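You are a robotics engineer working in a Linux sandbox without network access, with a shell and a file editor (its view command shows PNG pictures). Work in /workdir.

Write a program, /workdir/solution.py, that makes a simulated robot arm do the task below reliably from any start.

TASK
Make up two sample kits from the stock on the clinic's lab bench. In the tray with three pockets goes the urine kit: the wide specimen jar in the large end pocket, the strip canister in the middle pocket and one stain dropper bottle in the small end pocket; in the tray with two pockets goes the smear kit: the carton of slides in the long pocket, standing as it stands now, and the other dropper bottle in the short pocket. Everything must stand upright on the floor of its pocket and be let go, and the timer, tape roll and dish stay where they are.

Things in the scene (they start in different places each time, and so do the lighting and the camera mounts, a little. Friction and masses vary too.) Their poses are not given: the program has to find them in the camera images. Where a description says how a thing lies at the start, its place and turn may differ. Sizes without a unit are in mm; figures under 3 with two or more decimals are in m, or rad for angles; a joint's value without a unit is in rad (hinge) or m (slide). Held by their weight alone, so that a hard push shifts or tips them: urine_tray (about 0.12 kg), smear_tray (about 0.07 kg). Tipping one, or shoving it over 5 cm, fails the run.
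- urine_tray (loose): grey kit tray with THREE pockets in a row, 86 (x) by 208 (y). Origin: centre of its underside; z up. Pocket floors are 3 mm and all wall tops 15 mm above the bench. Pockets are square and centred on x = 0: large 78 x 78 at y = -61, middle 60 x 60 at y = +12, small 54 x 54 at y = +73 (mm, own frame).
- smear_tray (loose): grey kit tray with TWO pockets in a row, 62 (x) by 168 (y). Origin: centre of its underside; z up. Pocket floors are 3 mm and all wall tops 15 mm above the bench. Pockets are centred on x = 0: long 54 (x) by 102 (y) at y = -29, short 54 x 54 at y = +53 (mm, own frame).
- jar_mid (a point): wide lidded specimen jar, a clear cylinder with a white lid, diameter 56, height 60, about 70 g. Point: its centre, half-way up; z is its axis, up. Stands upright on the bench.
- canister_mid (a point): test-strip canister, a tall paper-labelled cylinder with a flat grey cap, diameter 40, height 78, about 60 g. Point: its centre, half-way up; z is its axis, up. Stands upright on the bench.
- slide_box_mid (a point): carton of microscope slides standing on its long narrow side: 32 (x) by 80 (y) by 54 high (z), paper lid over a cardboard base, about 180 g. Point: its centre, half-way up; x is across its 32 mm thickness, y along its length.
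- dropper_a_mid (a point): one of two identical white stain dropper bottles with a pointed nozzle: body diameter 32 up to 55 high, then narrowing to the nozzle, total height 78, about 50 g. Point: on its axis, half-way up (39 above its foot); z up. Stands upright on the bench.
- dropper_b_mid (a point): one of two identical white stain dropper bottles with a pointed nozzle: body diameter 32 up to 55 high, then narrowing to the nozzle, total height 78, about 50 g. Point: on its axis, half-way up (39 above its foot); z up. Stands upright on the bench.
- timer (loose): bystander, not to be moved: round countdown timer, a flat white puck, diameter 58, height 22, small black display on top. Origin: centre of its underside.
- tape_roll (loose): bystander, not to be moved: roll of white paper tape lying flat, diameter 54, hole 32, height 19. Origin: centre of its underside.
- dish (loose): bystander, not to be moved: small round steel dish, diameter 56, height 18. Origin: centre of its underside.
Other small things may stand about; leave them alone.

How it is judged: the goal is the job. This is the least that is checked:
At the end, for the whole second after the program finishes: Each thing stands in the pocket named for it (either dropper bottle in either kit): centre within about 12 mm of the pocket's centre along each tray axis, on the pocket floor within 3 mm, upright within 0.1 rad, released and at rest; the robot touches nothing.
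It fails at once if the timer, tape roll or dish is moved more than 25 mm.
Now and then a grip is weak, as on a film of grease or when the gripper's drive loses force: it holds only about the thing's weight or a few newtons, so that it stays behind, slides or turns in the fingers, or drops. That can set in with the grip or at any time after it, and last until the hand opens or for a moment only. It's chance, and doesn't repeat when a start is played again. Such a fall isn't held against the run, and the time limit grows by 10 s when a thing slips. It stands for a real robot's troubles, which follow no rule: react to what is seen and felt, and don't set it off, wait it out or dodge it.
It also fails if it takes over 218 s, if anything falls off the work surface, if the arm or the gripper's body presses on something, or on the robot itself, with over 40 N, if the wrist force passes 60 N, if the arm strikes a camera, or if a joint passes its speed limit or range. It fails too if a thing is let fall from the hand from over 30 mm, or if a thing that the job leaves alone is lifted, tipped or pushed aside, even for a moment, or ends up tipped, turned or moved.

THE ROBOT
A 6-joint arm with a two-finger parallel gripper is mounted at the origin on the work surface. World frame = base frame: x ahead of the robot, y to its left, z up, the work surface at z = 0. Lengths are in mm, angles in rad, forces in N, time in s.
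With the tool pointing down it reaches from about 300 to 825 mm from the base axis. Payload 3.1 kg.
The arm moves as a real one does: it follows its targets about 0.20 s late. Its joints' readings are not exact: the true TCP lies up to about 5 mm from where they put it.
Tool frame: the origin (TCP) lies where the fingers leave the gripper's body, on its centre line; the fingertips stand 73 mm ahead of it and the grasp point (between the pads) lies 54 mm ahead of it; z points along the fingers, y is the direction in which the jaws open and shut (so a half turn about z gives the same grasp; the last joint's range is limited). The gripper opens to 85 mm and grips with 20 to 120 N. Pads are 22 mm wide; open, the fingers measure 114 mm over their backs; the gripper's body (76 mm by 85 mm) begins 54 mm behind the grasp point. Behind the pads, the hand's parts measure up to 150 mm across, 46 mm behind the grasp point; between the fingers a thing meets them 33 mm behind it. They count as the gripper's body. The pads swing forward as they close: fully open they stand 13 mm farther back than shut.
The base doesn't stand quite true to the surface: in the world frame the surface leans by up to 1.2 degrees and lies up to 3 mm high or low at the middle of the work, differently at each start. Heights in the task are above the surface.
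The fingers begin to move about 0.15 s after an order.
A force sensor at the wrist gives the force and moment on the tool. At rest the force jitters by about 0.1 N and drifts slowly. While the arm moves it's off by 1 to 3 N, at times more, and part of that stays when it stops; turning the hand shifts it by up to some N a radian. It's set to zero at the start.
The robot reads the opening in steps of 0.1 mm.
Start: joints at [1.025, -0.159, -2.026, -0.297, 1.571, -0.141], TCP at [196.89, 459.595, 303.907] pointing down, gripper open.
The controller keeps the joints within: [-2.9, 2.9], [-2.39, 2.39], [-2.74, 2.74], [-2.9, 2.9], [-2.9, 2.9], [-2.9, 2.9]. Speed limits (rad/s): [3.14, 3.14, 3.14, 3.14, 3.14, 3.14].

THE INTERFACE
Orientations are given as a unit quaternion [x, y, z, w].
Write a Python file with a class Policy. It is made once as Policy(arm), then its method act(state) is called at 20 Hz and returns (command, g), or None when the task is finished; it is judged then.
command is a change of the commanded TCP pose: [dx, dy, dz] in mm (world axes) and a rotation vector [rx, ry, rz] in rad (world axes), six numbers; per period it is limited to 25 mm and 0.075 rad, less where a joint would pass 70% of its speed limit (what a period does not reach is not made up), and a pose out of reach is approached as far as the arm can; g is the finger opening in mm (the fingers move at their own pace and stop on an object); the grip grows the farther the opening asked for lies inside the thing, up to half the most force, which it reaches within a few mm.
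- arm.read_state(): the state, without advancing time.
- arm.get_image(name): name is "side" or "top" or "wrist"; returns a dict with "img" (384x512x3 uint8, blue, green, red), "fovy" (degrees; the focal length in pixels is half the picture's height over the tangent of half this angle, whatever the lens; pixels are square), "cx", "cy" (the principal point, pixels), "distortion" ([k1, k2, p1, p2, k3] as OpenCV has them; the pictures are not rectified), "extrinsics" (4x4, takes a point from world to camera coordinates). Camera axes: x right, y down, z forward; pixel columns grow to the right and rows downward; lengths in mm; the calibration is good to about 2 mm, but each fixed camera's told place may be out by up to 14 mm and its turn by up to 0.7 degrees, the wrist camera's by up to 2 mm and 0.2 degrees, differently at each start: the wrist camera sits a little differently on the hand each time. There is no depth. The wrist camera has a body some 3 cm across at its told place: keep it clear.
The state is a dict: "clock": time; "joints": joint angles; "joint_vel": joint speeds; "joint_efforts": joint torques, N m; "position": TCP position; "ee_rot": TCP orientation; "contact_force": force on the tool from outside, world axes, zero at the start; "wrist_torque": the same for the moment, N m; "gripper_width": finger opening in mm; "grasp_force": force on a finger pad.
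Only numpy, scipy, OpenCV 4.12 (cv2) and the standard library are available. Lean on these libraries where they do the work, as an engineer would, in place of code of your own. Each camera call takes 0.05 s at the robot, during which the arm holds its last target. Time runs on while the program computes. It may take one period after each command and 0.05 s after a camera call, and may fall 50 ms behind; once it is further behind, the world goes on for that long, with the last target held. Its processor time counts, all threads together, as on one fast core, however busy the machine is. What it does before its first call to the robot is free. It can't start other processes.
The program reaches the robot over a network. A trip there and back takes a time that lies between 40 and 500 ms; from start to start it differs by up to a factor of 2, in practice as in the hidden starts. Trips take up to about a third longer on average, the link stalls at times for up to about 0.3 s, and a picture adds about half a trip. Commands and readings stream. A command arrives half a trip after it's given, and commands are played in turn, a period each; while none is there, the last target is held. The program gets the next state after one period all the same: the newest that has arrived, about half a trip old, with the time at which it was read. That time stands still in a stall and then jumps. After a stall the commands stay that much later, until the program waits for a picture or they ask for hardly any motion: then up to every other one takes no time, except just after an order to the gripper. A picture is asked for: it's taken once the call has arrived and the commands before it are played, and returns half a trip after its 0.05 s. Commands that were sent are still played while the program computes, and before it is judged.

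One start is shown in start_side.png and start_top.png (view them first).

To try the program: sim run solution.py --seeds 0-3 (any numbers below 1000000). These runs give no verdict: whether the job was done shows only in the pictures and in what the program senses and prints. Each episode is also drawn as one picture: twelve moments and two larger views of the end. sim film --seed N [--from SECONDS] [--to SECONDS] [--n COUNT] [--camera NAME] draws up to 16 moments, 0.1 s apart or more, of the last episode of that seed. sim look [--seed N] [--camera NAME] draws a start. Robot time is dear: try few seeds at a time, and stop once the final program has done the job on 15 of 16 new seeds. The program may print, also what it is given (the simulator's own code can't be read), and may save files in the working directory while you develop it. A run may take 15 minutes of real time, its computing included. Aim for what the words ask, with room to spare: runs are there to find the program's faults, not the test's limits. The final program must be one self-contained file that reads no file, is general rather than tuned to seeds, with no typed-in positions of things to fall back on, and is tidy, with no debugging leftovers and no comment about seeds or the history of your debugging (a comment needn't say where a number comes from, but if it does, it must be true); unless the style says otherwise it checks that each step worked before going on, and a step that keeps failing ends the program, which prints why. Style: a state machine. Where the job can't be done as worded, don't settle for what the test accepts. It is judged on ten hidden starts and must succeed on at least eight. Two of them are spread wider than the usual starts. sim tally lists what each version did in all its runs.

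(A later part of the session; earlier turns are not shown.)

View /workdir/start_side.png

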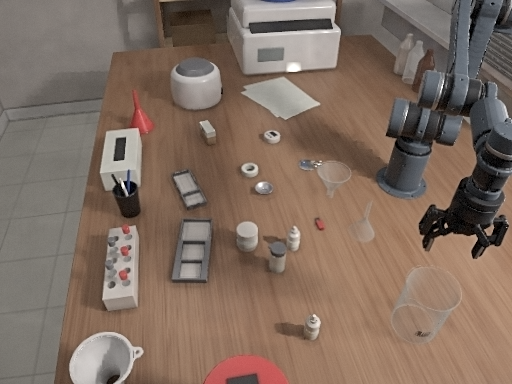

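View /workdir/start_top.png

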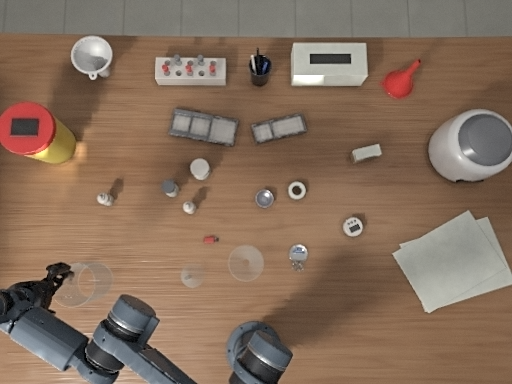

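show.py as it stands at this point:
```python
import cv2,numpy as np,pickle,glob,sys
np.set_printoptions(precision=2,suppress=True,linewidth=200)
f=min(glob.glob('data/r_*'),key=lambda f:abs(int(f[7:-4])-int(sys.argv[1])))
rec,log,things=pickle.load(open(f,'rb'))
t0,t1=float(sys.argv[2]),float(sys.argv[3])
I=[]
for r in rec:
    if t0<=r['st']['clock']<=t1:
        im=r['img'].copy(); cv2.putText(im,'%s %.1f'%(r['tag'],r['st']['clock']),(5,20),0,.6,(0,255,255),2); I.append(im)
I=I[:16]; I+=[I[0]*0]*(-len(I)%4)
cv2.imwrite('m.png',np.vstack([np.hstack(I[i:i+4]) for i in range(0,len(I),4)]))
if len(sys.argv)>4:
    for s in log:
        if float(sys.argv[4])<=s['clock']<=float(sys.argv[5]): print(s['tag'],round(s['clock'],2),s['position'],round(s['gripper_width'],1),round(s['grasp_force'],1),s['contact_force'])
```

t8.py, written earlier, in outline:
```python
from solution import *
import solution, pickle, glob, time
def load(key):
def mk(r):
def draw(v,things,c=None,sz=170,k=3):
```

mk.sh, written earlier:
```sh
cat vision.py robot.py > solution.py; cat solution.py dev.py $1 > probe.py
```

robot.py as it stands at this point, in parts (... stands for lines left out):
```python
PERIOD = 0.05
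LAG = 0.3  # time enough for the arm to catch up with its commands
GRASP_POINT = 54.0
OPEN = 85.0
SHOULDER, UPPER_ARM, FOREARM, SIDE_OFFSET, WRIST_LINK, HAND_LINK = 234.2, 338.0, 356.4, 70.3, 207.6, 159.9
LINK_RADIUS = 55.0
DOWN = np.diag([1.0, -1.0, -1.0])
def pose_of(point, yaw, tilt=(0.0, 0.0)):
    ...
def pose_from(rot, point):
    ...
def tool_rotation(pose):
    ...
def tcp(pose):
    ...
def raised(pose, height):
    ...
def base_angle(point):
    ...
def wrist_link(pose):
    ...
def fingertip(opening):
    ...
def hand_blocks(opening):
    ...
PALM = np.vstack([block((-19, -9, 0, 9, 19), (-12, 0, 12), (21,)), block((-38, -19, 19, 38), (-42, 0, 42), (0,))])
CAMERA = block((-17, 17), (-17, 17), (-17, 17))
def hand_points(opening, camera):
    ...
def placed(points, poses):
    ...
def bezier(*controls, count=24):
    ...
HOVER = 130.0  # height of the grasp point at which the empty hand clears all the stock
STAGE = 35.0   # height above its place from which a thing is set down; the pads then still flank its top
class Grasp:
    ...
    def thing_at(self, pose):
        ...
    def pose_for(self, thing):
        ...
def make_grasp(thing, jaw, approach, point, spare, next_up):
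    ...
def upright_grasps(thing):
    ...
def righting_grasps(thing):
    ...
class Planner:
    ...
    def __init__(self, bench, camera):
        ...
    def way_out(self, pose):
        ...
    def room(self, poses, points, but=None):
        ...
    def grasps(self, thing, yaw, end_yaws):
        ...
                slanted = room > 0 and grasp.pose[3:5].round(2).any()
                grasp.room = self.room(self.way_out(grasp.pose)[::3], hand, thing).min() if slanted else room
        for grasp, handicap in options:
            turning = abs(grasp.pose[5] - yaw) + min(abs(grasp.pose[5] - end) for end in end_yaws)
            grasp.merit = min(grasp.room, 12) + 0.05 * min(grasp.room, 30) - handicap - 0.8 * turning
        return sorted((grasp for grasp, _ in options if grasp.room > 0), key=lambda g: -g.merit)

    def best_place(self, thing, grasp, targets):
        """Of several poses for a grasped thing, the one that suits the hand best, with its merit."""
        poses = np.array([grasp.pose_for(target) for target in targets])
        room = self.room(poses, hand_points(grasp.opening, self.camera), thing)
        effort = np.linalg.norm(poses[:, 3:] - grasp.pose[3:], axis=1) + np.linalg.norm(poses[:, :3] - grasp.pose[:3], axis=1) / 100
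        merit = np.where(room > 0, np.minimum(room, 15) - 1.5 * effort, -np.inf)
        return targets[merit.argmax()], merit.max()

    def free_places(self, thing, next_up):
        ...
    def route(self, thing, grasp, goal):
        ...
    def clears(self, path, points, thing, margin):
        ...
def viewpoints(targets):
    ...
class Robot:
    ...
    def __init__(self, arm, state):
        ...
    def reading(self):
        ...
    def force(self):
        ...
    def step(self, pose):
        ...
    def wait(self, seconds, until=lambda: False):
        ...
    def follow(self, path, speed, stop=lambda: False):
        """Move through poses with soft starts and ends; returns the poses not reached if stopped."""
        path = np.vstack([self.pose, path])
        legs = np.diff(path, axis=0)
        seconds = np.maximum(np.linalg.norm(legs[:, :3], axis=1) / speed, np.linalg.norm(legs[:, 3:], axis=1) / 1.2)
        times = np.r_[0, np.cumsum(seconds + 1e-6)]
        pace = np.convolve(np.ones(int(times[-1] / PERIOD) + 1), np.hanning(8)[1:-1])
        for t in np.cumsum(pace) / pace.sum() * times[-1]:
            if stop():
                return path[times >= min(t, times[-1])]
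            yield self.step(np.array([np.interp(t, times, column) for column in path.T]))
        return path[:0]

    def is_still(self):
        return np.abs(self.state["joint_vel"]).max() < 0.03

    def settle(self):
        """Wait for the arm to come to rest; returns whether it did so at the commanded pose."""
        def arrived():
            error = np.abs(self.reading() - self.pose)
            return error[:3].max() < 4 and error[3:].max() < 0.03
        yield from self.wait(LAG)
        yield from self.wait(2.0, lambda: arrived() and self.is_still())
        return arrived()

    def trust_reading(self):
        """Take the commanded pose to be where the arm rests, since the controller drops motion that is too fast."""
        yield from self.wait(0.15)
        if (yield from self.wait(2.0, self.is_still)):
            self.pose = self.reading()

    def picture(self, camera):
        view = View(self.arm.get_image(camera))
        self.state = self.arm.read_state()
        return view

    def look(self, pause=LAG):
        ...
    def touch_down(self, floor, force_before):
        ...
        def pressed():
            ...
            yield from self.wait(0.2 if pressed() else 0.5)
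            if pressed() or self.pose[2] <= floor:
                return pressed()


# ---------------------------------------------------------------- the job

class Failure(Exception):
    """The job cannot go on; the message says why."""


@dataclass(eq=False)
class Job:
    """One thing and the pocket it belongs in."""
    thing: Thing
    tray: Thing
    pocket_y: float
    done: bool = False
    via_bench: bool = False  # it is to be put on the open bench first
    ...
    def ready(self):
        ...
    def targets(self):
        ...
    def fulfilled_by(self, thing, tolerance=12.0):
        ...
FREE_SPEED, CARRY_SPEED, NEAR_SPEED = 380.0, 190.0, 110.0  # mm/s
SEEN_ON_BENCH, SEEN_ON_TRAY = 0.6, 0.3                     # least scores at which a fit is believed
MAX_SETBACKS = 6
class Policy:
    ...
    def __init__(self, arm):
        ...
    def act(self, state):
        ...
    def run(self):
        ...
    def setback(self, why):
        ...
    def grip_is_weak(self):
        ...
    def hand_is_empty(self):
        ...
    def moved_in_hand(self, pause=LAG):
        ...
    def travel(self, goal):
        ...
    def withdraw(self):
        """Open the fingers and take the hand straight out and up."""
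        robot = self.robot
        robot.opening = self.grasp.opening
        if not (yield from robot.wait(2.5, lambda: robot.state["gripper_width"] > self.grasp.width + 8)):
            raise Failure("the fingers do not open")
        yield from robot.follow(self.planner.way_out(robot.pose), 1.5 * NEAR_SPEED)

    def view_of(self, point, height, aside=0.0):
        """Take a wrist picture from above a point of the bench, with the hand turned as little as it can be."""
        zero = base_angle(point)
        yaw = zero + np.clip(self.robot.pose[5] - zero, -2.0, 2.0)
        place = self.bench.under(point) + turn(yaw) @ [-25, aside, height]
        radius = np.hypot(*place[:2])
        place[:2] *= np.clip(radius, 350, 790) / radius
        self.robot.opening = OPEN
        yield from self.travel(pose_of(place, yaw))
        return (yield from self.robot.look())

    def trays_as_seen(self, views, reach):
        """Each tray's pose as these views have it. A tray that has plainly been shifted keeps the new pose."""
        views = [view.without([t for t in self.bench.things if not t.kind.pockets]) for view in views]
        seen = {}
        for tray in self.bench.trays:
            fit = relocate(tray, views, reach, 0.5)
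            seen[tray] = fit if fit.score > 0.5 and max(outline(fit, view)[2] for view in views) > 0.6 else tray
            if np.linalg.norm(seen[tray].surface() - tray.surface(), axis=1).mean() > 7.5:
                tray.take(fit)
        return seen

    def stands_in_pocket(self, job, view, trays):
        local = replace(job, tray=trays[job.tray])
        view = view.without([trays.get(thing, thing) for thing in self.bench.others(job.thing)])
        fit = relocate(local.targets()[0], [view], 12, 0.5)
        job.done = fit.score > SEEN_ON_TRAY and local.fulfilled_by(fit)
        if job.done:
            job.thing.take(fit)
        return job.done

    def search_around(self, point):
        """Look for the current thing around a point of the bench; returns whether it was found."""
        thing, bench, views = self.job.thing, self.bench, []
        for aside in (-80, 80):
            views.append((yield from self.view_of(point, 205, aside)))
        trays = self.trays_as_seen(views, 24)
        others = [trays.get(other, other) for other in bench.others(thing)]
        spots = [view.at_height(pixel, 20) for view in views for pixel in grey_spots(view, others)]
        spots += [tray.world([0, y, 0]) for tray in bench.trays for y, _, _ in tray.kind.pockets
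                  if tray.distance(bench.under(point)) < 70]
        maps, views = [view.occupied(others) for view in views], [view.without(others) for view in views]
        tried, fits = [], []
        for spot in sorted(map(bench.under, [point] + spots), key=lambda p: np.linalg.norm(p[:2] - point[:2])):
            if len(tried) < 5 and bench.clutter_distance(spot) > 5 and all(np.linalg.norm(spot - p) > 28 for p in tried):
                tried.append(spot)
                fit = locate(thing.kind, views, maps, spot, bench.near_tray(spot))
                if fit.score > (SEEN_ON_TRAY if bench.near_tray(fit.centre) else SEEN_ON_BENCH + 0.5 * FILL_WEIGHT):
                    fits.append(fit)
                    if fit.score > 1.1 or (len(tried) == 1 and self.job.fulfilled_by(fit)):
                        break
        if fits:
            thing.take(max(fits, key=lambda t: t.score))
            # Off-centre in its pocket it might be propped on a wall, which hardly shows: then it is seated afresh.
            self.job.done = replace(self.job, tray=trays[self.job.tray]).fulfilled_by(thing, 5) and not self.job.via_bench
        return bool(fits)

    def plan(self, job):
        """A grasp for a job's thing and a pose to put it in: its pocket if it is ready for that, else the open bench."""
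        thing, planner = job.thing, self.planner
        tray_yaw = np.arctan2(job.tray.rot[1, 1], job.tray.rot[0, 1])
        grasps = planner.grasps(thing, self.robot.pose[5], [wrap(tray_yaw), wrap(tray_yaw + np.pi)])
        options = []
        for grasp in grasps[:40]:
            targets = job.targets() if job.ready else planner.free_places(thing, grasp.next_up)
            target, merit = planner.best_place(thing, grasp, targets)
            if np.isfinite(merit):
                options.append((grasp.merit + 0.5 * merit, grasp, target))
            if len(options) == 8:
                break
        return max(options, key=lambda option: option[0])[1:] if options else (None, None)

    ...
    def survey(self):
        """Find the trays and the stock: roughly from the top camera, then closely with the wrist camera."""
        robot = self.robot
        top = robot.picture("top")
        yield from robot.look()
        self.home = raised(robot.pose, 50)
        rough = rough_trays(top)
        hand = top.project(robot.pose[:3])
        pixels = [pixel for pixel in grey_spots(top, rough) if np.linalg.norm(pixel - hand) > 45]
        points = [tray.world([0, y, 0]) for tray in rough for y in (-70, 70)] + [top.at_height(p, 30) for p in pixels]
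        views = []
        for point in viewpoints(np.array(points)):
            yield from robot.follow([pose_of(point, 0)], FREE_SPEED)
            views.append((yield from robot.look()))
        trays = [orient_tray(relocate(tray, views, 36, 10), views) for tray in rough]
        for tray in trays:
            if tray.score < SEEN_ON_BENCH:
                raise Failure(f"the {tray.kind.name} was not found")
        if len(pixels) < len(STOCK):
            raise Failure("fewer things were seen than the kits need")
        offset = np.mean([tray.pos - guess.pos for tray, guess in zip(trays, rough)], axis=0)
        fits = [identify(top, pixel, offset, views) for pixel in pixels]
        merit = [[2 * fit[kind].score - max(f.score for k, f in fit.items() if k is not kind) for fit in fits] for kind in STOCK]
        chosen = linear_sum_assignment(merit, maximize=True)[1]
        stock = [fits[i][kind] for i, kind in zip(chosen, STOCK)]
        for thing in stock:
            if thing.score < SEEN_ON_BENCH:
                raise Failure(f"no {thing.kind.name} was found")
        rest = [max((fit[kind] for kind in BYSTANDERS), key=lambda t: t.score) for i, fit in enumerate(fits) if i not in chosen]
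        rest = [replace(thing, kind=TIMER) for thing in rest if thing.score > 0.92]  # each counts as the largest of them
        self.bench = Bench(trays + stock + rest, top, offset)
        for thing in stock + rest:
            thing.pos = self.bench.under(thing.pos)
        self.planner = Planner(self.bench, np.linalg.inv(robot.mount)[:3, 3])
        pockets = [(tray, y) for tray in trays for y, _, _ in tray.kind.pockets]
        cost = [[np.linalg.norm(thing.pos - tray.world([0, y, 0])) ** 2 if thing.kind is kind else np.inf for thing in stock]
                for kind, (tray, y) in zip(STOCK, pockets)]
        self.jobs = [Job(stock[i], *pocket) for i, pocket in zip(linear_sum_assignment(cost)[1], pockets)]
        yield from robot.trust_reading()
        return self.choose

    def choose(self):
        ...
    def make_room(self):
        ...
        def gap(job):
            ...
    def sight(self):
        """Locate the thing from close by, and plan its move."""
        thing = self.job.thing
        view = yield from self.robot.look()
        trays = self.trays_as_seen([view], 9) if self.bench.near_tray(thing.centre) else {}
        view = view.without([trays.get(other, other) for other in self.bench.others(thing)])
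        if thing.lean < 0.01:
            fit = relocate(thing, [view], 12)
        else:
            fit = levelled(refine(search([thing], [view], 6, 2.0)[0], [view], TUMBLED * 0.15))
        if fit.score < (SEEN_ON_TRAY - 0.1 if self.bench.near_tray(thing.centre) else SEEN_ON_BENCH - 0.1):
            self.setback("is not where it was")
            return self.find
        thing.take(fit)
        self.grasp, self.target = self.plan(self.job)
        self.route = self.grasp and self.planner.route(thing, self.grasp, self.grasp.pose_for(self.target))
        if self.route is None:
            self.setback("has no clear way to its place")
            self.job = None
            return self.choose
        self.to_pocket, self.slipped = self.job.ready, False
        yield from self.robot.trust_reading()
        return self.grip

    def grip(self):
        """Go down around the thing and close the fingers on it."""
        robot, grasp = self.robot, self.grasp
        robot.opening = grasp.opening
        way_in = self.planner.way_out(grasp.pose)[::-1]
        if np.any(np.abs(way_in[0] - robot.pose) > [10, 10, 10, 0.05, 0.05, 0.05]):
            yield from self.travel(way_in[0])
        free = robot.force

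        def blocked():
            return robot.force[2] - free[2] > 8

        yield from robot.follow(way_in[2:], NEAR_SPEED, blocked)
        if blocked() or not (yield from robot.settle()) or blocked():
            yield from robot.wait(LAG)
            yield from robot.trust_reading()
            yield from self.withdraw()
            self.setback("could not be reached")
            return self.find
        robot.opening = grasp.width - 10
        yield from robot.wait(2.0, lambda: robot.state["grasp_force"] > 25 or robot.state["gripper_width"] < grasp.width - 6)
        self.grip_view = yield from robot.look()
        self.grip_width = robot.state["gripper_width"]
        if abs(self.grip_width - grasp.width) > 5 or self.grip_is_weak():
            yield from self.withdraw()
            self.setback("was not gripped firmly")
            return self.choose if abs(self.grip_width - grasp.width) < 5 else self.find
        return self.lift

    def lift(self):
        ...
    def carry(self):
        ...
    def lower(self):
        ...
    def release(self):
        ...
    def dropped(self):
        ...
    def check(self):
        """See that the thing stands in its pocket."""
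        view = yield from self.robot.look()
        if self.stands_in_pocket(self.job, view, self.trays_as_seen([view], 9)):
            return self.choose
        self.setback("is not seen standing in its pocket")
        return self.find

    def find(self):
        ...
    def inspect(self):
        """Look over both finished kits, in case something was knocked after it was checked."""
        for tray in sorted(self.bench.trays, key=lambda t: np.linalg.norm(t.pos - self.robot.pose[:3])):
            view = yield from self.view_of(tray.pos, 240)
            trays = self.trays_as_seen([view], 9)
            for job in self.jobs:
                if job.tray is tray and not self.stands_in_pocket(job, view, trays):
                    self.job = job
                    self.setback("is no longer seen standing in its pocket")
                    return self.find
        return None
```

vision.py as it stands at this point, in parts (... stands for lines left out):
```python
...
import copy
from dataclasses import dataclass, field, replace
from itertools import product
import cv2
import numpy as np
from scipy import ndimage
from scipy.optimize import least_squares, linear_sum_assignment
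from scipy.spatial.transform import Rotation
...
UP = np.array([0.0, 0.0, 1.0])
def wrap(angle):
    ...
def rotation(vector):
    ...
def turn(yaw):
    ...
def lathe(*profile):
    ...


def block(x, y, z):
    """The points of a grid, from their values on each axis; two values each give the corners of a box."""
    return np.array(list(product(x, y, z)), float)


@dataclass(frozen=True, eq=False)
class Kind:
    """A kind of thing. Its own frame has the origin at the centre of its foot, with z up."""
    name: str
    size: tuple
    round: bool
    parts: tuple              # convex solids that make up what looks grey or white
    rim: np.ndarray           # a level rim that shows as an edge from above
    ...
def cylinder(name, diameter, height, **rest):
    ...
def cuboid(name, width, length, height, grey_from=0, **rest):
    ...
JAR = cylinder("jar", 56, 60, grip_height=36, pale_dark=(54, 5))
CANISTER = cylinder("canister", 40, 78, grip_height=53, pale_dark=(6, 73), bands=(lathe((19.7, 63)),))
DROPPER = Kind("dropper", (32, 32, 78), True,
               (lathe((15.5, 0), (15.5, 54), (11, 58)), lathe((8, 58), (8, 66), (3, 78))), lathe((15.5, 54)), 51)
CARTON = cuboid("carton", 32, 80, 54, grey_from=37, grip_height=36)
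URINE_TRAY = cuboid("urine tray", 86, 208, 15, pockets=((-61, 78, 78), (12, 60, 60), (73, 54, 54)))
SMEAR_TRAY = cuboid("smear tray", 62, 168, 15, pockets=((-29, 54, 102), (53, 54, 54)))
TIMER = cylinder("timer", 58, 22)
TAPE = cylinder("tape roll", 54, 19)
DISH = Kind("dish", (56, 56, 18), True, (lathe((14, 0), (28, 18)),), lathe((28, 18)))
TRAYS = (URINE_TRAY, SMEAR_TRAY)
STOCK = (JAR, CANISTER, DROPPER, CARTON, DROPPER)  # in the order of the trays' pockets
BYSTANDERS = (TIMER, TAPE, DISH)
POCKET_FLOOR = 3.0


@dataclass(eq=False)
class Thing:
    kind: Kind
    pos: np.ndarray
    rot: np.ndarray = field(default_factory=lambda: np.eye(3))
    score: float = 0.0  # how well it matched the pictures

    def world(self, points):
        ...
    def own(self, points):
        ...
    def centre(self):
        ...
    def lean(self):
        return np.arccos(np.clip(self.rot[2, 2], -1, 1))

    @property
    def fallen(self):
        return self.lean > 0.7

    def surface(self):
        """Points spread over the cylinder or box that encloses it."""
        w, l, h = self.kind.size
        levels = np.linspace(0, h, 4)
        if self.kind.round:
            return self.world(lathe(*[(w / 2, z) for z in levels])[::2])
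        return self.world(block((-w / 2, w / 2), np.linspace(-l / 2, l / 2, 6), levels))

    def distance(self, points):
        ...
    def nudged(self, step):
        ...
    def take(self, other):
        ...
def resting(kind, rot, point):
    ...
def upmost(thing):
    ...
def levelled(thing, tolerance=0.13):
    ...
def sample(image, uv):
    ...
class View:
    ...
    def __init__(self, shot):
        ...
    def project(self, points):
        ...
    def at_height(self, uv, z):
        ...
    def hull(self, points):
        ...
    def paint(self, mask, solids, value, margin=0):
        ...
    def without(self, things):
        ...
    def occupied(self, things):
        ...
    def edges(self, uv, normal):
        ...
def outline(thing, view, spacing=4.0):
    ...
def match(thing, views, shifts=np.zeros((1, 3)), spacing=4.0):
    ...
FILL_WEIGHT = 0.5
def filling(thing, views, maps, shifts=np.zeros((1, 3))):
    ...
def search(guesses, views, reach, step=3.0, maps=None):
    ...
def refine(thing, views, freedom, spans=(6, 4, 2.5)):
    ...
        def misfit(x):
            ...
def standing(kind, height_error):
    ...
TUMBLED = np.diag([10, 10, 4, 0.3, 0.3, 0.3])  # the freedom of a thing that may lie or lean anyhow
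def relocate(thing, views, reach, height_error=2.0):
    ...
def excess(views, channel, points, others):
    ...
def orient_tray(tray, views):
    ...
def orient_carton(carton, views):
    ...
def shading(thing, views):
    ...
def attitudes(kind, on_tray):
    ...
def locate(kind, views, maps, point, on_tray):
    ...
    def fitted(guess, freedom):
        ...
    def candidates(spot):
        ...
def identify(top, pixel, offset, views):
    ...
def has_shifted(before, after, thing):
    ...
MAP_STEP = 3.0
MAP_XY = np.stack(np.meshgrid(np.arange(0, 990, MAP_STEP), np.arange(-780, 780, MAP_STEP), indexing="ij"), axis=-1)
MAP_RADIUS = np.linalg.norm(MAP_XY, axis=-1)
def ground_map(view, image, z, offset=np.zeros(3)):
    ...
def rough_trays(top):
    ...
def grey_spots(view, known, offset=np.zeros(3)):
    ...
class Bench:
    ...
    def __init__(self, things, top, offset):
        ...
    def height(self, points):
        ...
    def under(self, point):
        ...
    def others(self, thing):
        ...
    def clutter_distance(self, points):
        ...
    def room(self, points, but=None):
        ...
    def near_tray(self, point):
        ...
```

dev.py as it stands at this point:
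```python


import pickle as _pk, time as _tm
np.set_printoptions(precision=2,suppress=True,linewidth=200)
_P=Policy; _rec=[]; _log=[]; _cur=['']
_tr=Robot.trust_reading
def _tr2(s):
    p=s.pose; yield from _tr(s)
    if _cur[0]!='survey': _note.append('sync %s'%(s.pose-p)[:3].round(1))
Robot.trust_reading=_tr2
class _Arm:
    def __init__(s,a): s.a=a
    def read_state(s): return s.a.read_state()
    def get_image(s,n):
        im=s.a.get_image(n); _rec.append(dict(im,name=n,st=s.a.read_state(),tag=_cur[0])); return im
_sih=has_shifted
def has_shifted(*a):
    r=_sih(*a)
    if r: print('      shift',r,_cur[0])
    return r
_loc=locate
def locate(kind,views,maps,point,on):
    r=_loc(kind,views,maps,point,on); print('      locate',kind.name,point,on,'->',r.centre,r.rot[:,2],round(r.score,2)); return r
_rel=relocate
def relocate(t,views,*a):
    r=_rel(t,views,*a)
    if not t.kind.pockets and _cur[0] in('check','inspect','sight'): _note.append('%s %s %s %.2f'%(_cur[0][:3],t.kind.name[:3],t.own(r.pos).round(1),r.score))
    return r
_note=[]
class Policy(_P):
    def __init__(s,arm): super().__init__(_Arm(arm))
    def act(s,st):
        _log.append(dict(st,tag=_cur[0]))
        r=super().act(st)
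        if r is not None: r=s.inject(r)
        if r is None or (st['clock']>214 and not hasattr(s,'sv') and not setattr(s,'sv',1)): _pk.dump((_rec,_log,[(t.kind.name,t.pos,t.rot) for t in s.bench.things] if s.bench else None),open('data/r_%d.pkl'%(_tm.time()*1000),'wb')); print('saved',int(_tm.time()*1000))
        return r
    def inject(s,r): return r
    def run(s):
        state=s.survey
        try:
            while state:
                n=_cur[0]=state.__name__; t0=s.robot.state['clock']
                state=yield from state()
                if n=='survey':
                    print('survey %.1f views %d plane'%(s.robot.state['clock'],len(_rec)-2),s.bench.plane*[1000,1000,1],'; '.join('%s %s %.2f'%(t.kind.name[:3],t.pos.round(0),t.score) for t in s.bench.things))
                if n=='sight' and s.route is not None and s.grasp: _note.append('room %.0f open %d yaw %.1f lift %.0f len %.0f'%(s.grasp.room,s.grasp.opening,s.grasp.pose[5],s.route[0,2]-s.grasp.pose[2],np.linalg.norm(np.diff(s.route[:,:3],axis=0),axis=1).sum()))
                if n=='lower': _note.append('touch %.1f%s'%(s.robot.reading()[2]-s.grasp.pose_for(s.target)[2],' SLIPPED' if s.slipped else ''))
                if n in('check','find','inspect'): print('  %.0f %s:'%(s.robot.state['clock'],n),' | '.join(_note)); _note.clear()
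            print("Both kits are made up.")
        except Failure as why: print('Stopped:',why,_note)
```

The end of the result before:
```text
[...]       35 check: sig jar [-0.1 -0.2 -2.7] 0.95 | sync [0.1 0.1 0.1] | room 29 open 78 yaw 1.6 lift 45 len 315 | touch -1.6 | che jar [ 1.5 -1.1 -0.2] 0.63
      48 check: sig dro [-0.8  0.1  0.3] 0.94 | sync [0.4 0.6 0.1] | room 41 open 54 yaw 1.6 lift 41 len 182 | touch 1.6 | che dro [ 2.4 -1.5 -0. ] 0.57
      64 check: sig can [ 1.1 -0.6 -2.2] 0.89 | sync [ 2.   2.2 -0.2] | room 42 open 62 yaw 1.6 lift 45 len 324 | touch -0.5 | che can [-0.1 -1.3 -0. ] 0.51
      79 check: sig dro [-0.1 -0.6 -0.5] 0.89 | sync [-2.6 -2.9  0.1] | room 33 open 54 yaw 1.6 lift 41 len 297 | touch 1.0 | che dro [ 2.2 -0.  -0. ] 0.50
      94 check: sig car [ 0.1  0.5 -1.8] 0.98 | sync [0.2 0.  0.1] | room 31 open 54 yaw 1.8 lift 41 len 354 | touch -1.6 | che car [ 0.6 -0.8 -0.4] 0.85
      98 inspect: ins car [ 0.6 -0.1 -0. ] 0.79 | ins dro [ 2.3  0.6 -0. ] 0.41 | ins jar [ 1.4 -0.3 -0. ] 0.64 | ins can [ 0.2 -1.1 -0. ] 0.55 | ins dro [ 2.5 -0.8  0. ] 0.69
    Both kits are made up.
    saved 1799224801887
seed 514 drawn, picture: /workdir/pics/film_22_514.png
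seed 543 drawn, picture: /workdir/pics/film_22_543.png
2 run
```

```bash
cd /workdir; python3 show.py 1799224830407 80 92; cat > t16.py <<'E'
from t8 import *
import collections
S=collections.defaultdict(list)
def feats(tg,v,O,trs):
    a=v.without(trs+O); b=v.without(O); o=[]
    for w,gain in ((a,1),(a,2),(a,4),(b,1),(b,2),(b,4)):
        c=copy.copy(w); c.slopes=w.slopes*gain
        f=relocate(tg,[c],12,.5)
        ang=np.arange(12)*np.pi/6; ring=match(f,[c],5*np.c_[np.cos(ang),np.sin(ang),0*ang])
        o+=[f.score,f.score-np.median(ring)]
    return o
for key in (1799223313754,1799223292990,1799223298863,1799223299246,1799222572547,1799224830407,1799224801887,1799224381328):
    rec,log,T=load(key); P=policy(rec,T); placed_=[]; n=0
    for r in rec:
        if r['tag'] in('inspect','check'):
            v=mk(r); n+=r['tag']=='inspect'
            if n>3: break
            if r['tag']=='check': placed_.append(min(T[2:7],key=lambda t:np.linalg.norm((t.pos-v.tcp)[:2])))
            P.bench.things=T[:2]+placed_; tr=P.trays_as_seen([v],9)
            for t in T[2:7]:
                k=min(T[:2],key=lambda x:x.distance(t.pos))
                if outline(t,v)[2]>.9 and (r['tag']=='inspect' and k.distance(v.tcp*[1,1,0])<30 or t is placed_[-1] and r['tag']=='check' or t not in placed_):
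                    y=min((p[0] for p in k.kind.pockets),key=lambda y:abs(y-k.own(t.pos)[1]))
                    S[t.kind.name,t in placed_].append(feats(Job(t,tr[k],y).targets()[0],v,[x for x in placed_ if x is not t],list(tr.values())))
    if key!=1799222572547:
      for r in [r for r in rec[2:] if r['tag']=='survey']:
        v=mk(r); P.bench.things=T[:2]
        for k,pk in zip(T[:2],((JAR,CANISTER,DROPPER),(CARTON,DROPPER))):
            if outline(k,v)[2]>.95:
                f=relocate(k,[v],9,.5)
                for kind,p in zip(pk,k.kind.pockets): S[kind.name,False].append(feats(Job(Thing(kind,k.pos),f,p[0]).targets()[0],v,[],[f]))
for k in sorted(S): a=np.array(S[k]); print('%-20s'%(k,),'%3d'%len(a),a.min(0) if k[1] else a.max(0),np.median(a,0))
E
OMP_NUM_THREADS=1 python3 t16.py
```

View /workdir/m.png

```text
('canister', False)   18 [0.38 0.16 0.51 0.2  0.72 0.27 0.41 0.16 0.61 0.22 0.75 0.25] [0.28 0.09 0.42 0.1  0.58 0.1  0.33 0.08 0.48 0.09 0.62 0.06]
('canister', True)    17 [0.31 0.12 0.46 0.13 0.57 0.12 0.39 0.18 0.53 0.2  0.62 0.16] [0.47 0.24 0.6  0.26 0.7  0.25 0.51 0.27 0.65 0.29 0.76 0.27]
('carton', False)     14 [0.68 0.4  0.9  0.46 0.97 0.34 0.63 0.29 0.88 0.32 0.99 0.22] [0.5  0.27 0.64 0.3  0.74 0.23 0.51 0.13 0.59 0.13 0.66 0.09]
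('carton', True)      16 [0.71 0.38 0.8  0.33 0.83 0.36 0.81 0.47 0.85 0.43 0.87 0.36] [0.8  0.52 0.89 0.52 0.94 0.44 0.91 0.55 0.97 0.48 0.98 0.43]
('dropper', False)    33 [0.38 0.18 0.54 0.22 0.66 0.2  0.5  0.17 0.61 0.16 0.71 0.18] [0.26 0.11 0.39 0.14 0.53 0.14 0.34 0.1  0.45 0.1  0.56 0.1 ]
('dropper', True)     33 [0.26 0.04 0.39 0.05 0.54 0.05 0.39 0.12 0.56 0.12 0.54 0.08] [0.55 0.34 0.73 0.37 0.83 0.35 0.65 0.4  0.79 0.4  0.86 0.34]
('jar', False)        16 [0.34 0.14 0.47 0.2  0.63 0.17 0.45 0.14 0.53 0.18 0.65 0.16] [0.25 0.09 0.38 0.1  0.5  0.1  0.34 0.06 0.46 0.06 0.57 0.06]
('jar', True)         17 [0.36 0.15 0.48 0.17 0.66 0.27 0.56 0.29 0.67 0.3  0.74 0.28] [0.64 0.4  0.76 0.41 0.85 0.39 0.72 0.41 0.82 0.41 0.89 0.38]
```

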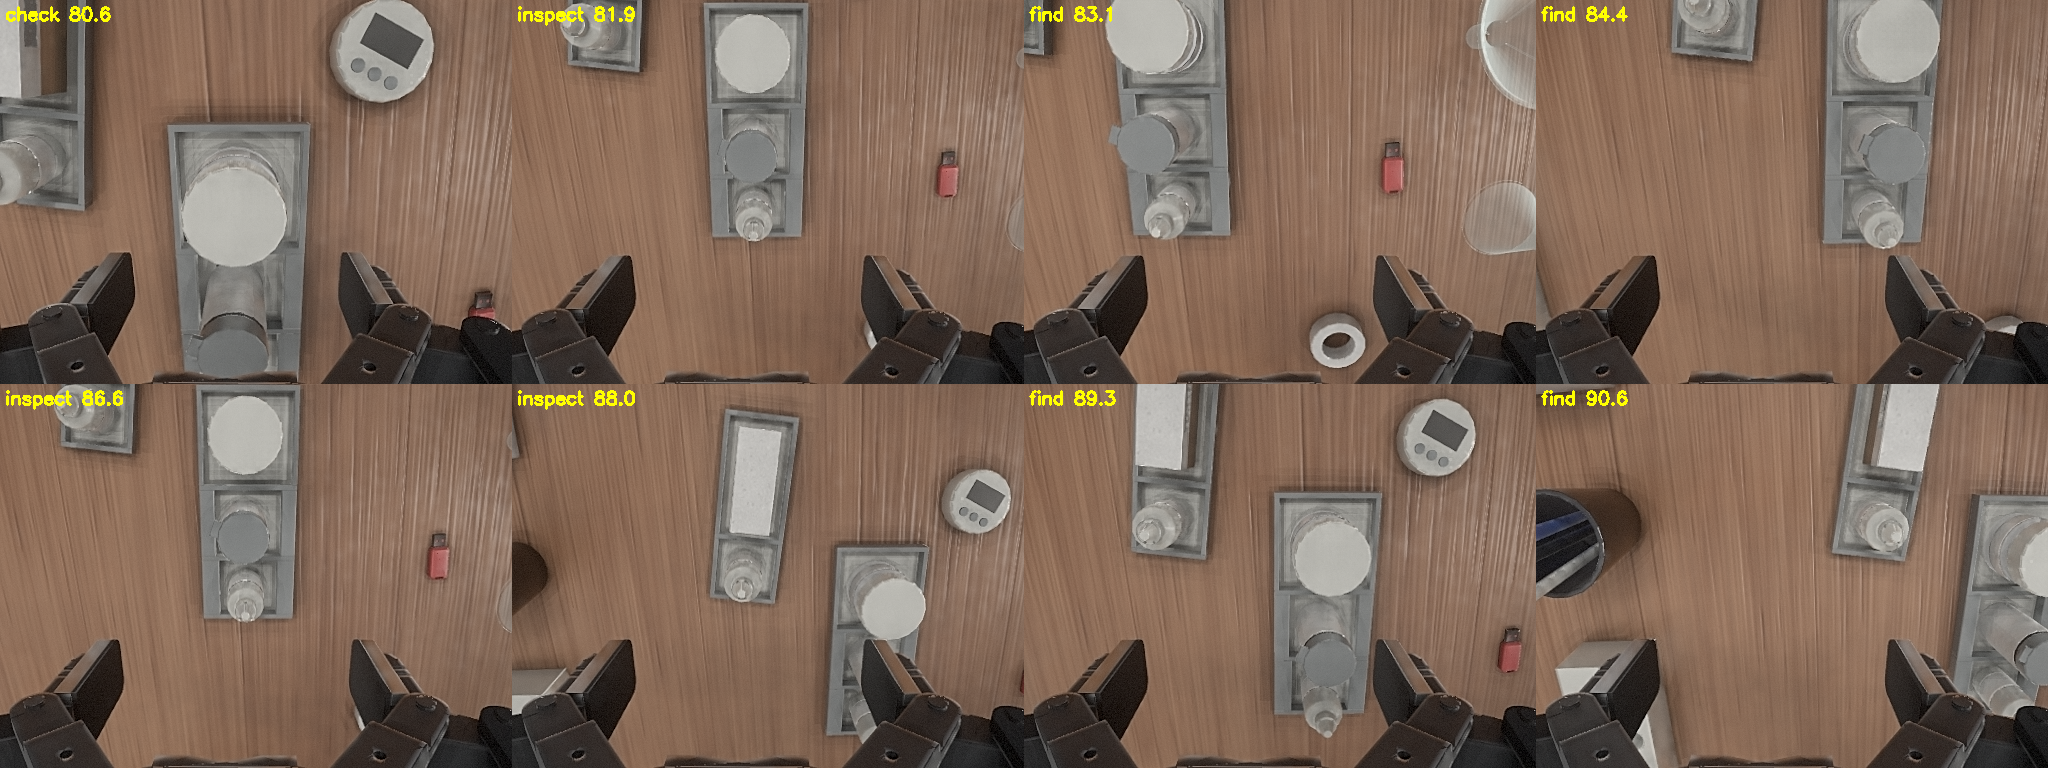

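```bash
cd /workdir; python3 - <<'E'
def sub(s,a,b):
    assert s.count(a)==1,(s.count(a),a); return s.replace(a,b)
s=open('robot.py').read()
a=s.index("    def view_of(self"); b=s.index("    def trays_as_seen(")
s=s[:a]+'''    def view_from(self, pose):
        self.robot.opening = OPEN
        yield from self.travel(pose)
        return (yield from self.robot.look())

    def side_view(self, tray, point, height, aside):
        """A picture of a point on a tray from the side that sets its things off best against the bare bench."""
        def backdrop(pose):
            away = (point - pose[:3])[:2]
            behind = np.r_[point[:2] + 75 * away / np.linalg.norm(away), point[2] + 10]
            return np.linalg.norm(away) + min(self.bench.room(behind[None], tray), 30)

        poses = self.planner.lookouts(point, height, aside, tray.along(self.robot.pose[5]))
        return (yield from self.view_from(max(poses, key=backdrop)))

'''+s[b:]
a=s.index("    def stands_in_pocket("); b=s.index("        trays = self.trays_as_seen(views, 24)")
s=s[:a]+'''    def stands_in_pocket(self, job, view, trays):
        local = replace(job, tray=trays[job.tray])
        others = [trays.get(thing, thing) for thing in self.bench.others(job.thing)]
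        fit = relocate(local.targets()[0], [view.without(others)], 12, 0.5)
        fit.score += FILL_WEIGHT * float(filling(fit, [view], [view.occupied(others)])[0])
        job.done = fit.score > SEEN_ON_TRAY and local.fulfilled_by(fit)
        if job.done:
            job.thing.take(fit)
        return job.done

    def search_around(self, point):
        """Look for the current thing around a point of the bench; returns whether it was found."""
        thing, bench, views = self.job.thing, self.bench, []
        tray = min(bench.trays, key=lambda t: t.distance(point))
        aside, yaw = (130, tray.along(self.robot.pose[5])) if bench.near_tray(point) else (70, self.robot.pose[5])
        for pose in self.planner.lookouts(bench.under(point), 205, aside, yaw):
            views.append((yield from self.view_from(pose)))
'''+s[b:]
s=sub(s,'''    def best_place(self''','''    def lookouts(self, point, height, aside, yaw):
        """Poses from which the camera sees a point of the bench: one to each side, as far out as there is room."""
        zero = base_angle(point)
        yaw = zero + np.clip(yaw - zero, -2.3, 2.3)
        frame, hand, found = turn(yaw), hand_points(OPEN, self.camera), []
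        for side in (-aside, aside):
            poses = [pose_of(point + frame @ [-20, out, height], yaw, -frame[:2, 0] * out / 400)
                     for out in np.linspace(side, 0.2 * side, 5)]
            found += [pose for pose, room in zip(poses, self.room(poses, hand)) if room > 20][:1]
        if not found:
            raise Failure("there is no way to look at a place that needs checking")
        return found

    def best_place(self''')
s=sub(s,'''class Failure(Exception):
    """The job cannot go on; the message says why."""


''','')
s=sub(s,'''@dataclass
class Grasp:''','''class Failure(Exception):
    """The job cannot go on; the message says why."""


@dataclass
class Grasp:''')
s=sub(s,'''        view = yield from self.robot.look()
        if self.stands_in_pocket''','''        view = yield from self.side_view(self.job.tray, self.job.thing.pos, 160, 130)
        if self.stands_in_pocket''')
s=sub(s,"view = yield from self.view_of(tray.pos, 240)","view = yield from self.side_view(tray, tray.pos, 240, 170)")
s=sub(s,'''        tray_yaw = np.arctan2(job.tray.rot[1, 1], job.tray.rot[0, 1])
        grasps = planner.grasps(thing, self.robot.pose[5], [wrap(tray_yaw), wrap(tray_yaw + np.pi)])''','''        grasps = planner.grasps(thing, self.robot.pose[5], [job.tray.along(np.pi / 2), job.tray.along(-np.pi / 2)])''')
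s=sub(s,'''        seconds = np.maximum(np.linalg.norm(legs[:, :3], axis=1) / speed, np.linalg.norm(legs[:, 3:], axis=1) / 1.2)
''','''        seconds = np.maximum(np.linalg.norm(legs[:, :3], axis=1) / speed + np.linalg.norm(legs[:, 3:5], axis=1) / 1.6,
                             np.linalg.norm(legs[:, 3:], axis=1) / 1.2)
''')
a=s.index("    def is_still(self"); b=s.index("    def picture(self")
s=s[:a]+'''    def is_still(self):
        return np.abs(self.state["joint_vel"]).max() < 0.03

    def has_arrived(self):
        error = np.abs(self.reading() - self.pose)
        return error[:3].max() < 4 and error[3:].max() < 0.03 and self.is_still()

    def settle(self):
        """Wait for the arm to come to rest; returns whether it did so at the commanded pose."""
        yield from self.wait(LAG)
        return (yield from self.wait(2.0, self.has_arrived))

    def trust_reading(self):
        """Take the commanded pose to be where the arm has come to rest."""
        yield from self.wait(LAG)
        if (yield from self.wait(2.0, self.is_still)):
            self.pose = self.reading()

'''+s[b:]
s=sub(s,'''        self.to_pocket, self.slipped = self.job.ready, False
        yield from self.robot.trust_reading()
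''','''        self.to_pocket, self.slipped = self.job.ready, False
        if not (yield from self.robot.wait(1.0, self.robot.has_arrived)):
            yield from self.robot.trust_reading()
''')
s=sub(s,'''            yield from robot.wait(LAG)
            yield from robot.trust_reading()
''','''            yield from robot.trust_reading()
''')
open('robot.py','w').write(s)
s=open('vision.py').read()
s=sub(s,'''    def surface(self):''','''    def along(self, yaw):
        """The bearing along its length that is nearest to a yaw."""
        return yaw + wrap(2 * (np.arctan2(self.rot[1, 1], self.rot[0, 1]) - yaw)) / 2

    def surface(self):''')
open('vision.py','w').write(s)
s=open('dev.py').read()
s=sub(s,"    def inject(s,r): return r\n","""    def inject(s,r): return r
    def stands_in_pocket(s,job,*a):
        r=super().stands_in_pocket(job,*a); _note[-1]+='/%.2f'%(job.thing.score if r else -9); return r
""")
open('dev.py','w').write(s)
E
sh mk.sh; sim run probe.py --seeds 514,30 | tee o.txt; python3 show.py $(grep saved o.txt | head -1 | awk '{print $2}') 55 200
```

View /workdir/m.png

```text
seed 514: ran (95.52 s, 3.18 s of it while the program computed)
  peaks (forces smoothed over 0.04 s; joint_speed as a share of its limit): {'wrist_N': 18.18, 'joint_speed': 0.64}
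  printed:
    survey 16.4 views 9 plane [ 7.88 -8.65 -1.34] uri [502.  76.  -2.] 0.98; sme [614. -65.   1.] 0.99; jar [514. 278.  -3.] 0.99; can [399. 135.  -3.] 0.94; dro [ 424. -252.    1.] 0.99; car [ 335. -301.    0.] 1.00; dro [666. 242.  -2.] 0.99; tim [ 246. -206.   -1.] 1.00; tim [370. 301.  -4.] 0.97; tim [412. -65.  -1.] 1.00
      31 check: sig car [-1.4 -0.  -1.7] 0.99 | room 17 open 54 yaw -0.9 lift 42 len 376 | touch -0.5 | che car [-0.3  0.4  0. ] 0.83/1.09
    36 s: the canister was not gripped firmly
      49 check: sig can [-2.4 -1.  -2. ] 0.89 | room 28 open 62 yaw -1.6 lift 43 len 115 | sig can [-0.8  0.6 -1.2] 0.92 | room 27 open 62 yaw -1.6 lift 44 len 116 | touch -1.8 | che can [ 3.4  0.7 -0.1] 0.51/0.43
      61 check: sig dro [-1.8 -0.3  0.1] 0.96 | room 41 open 54 yaw -1.6 lift 40 len 183 | touch -0.3 | che dro [1.9 1.2 0. ] 0.54/0.53
      76 check: sig jar [-1.9 -0.7 -2.6] 0.98 | room 29 open 78 yaw -1.6 lift 44 len 345 | touch -0.2 | che jar [ 2.6 -0.5 -0.1] 0.61/0.65
      90 check: sig dro [-2.1 -0.1  0.2] 0.98 | room 41 open 54 yaw -1.8 lift 40 len 330 | touch 0.2 | che dro [ 0.4  0.9 -0. ] 0.57/0.53
      94 inspect: ins jar [ 2.3  0.2 -0. ] 0.62/0.67 | ins can [ 3.3  0.5 -0. ] 0.46/0.38 | ins dro [3.  1.6 0. ] 0.51/0.49 | ins car [-0.4  0.1  0. ] 0.87/1.01 | ins dro [ 0.5 -0.1  0. ] 0.51/0.47
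    Both kits are made up.
    saved 1799225014976
seed 30: ran (92.22 s, 3.23 s of it while the program computed)
  peaks (forces smoothed over 0.04 s; joint_speed as a share of its limit): {'wrist_N': 18.86, 'joint_speed': 0.57}
  printed:
    survey 16.1 views 9 plane [ 8.11 -4.   -3.09] uri [574. 250.  -3.] 0.96; sme [704. -50.  -1.] 1.00; jar [383. 194.  -5.] 0.97; can [404. 108.  -4.] 0.94; dro [474.  46.  -3.] 0.95; car [ 528. -176.   -2.] 0.95; dro [ 352. -278.   -3.] 0.99; tim [470. -59.  -3.] 0.99; tim [ 515. -335.   -2.] 0.97; tim [527. 408.  -4.] 0.99
      30 check: sig car [-1.   0.8 -0.9] 0.99 | room 32 open 54 yaw 1.1 lift 42 len 197 | touch -0.9 | che car [-2.4  0.2  0. ] 0.79/0.99
      44 check: sig dro [ 0.7 -1.1 -0.7] 0.95 | room 28 open 54 yaw 1.6 lift 41 len 294 | touch -3.0 | che dro [ 1.8  4.5 -0. ] 0.50/0.63
      58 check: sig jar [ 0.5 -1.4 -2.8] 0.89 | room 29 open 78 yaw 1.6 lift 45 len 193 | touch -2.3 | che jar [ 1.5  0.9 -0.1] 0.63/0.67
      72 check: sig can [ 1.6 -1.4 -2. ] 0.89 | room 36 open 62 yaw 1.6 lift 43 len 247 | touch -3.0 | che can [ 2.   3.1 -0.1] 0.56/0.52
      88 check: sig dro [ 0.7 -1.2  0.6] 0.96 | room 41 open 54 yaw 1.3 lift 41 len 464 | touch 0.3 | che dro [ 0.8  2.4 -0. ] 0.57/0.70
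      91 inspect: ins car [-3.6  0.9  0. ] 0.78/0.66 | ins dro [ 0.8  1.5 -0. ] 0.67/0.62 | ins jar [-1.4  3.4  0. ] 0.54/0.58 | ins can [-2.  4. -0.] 0.60/0.56 | ins dro [-0.1  3.7  0. ] 0.58/0.69
    Both kits are made up.
    saved 1799225017995
seed 30 drawn, picture: /workdir/pics/film_24_30.png
seed 514 drawn, picture: /workdir/pics/film_24_514.png
2 run
```

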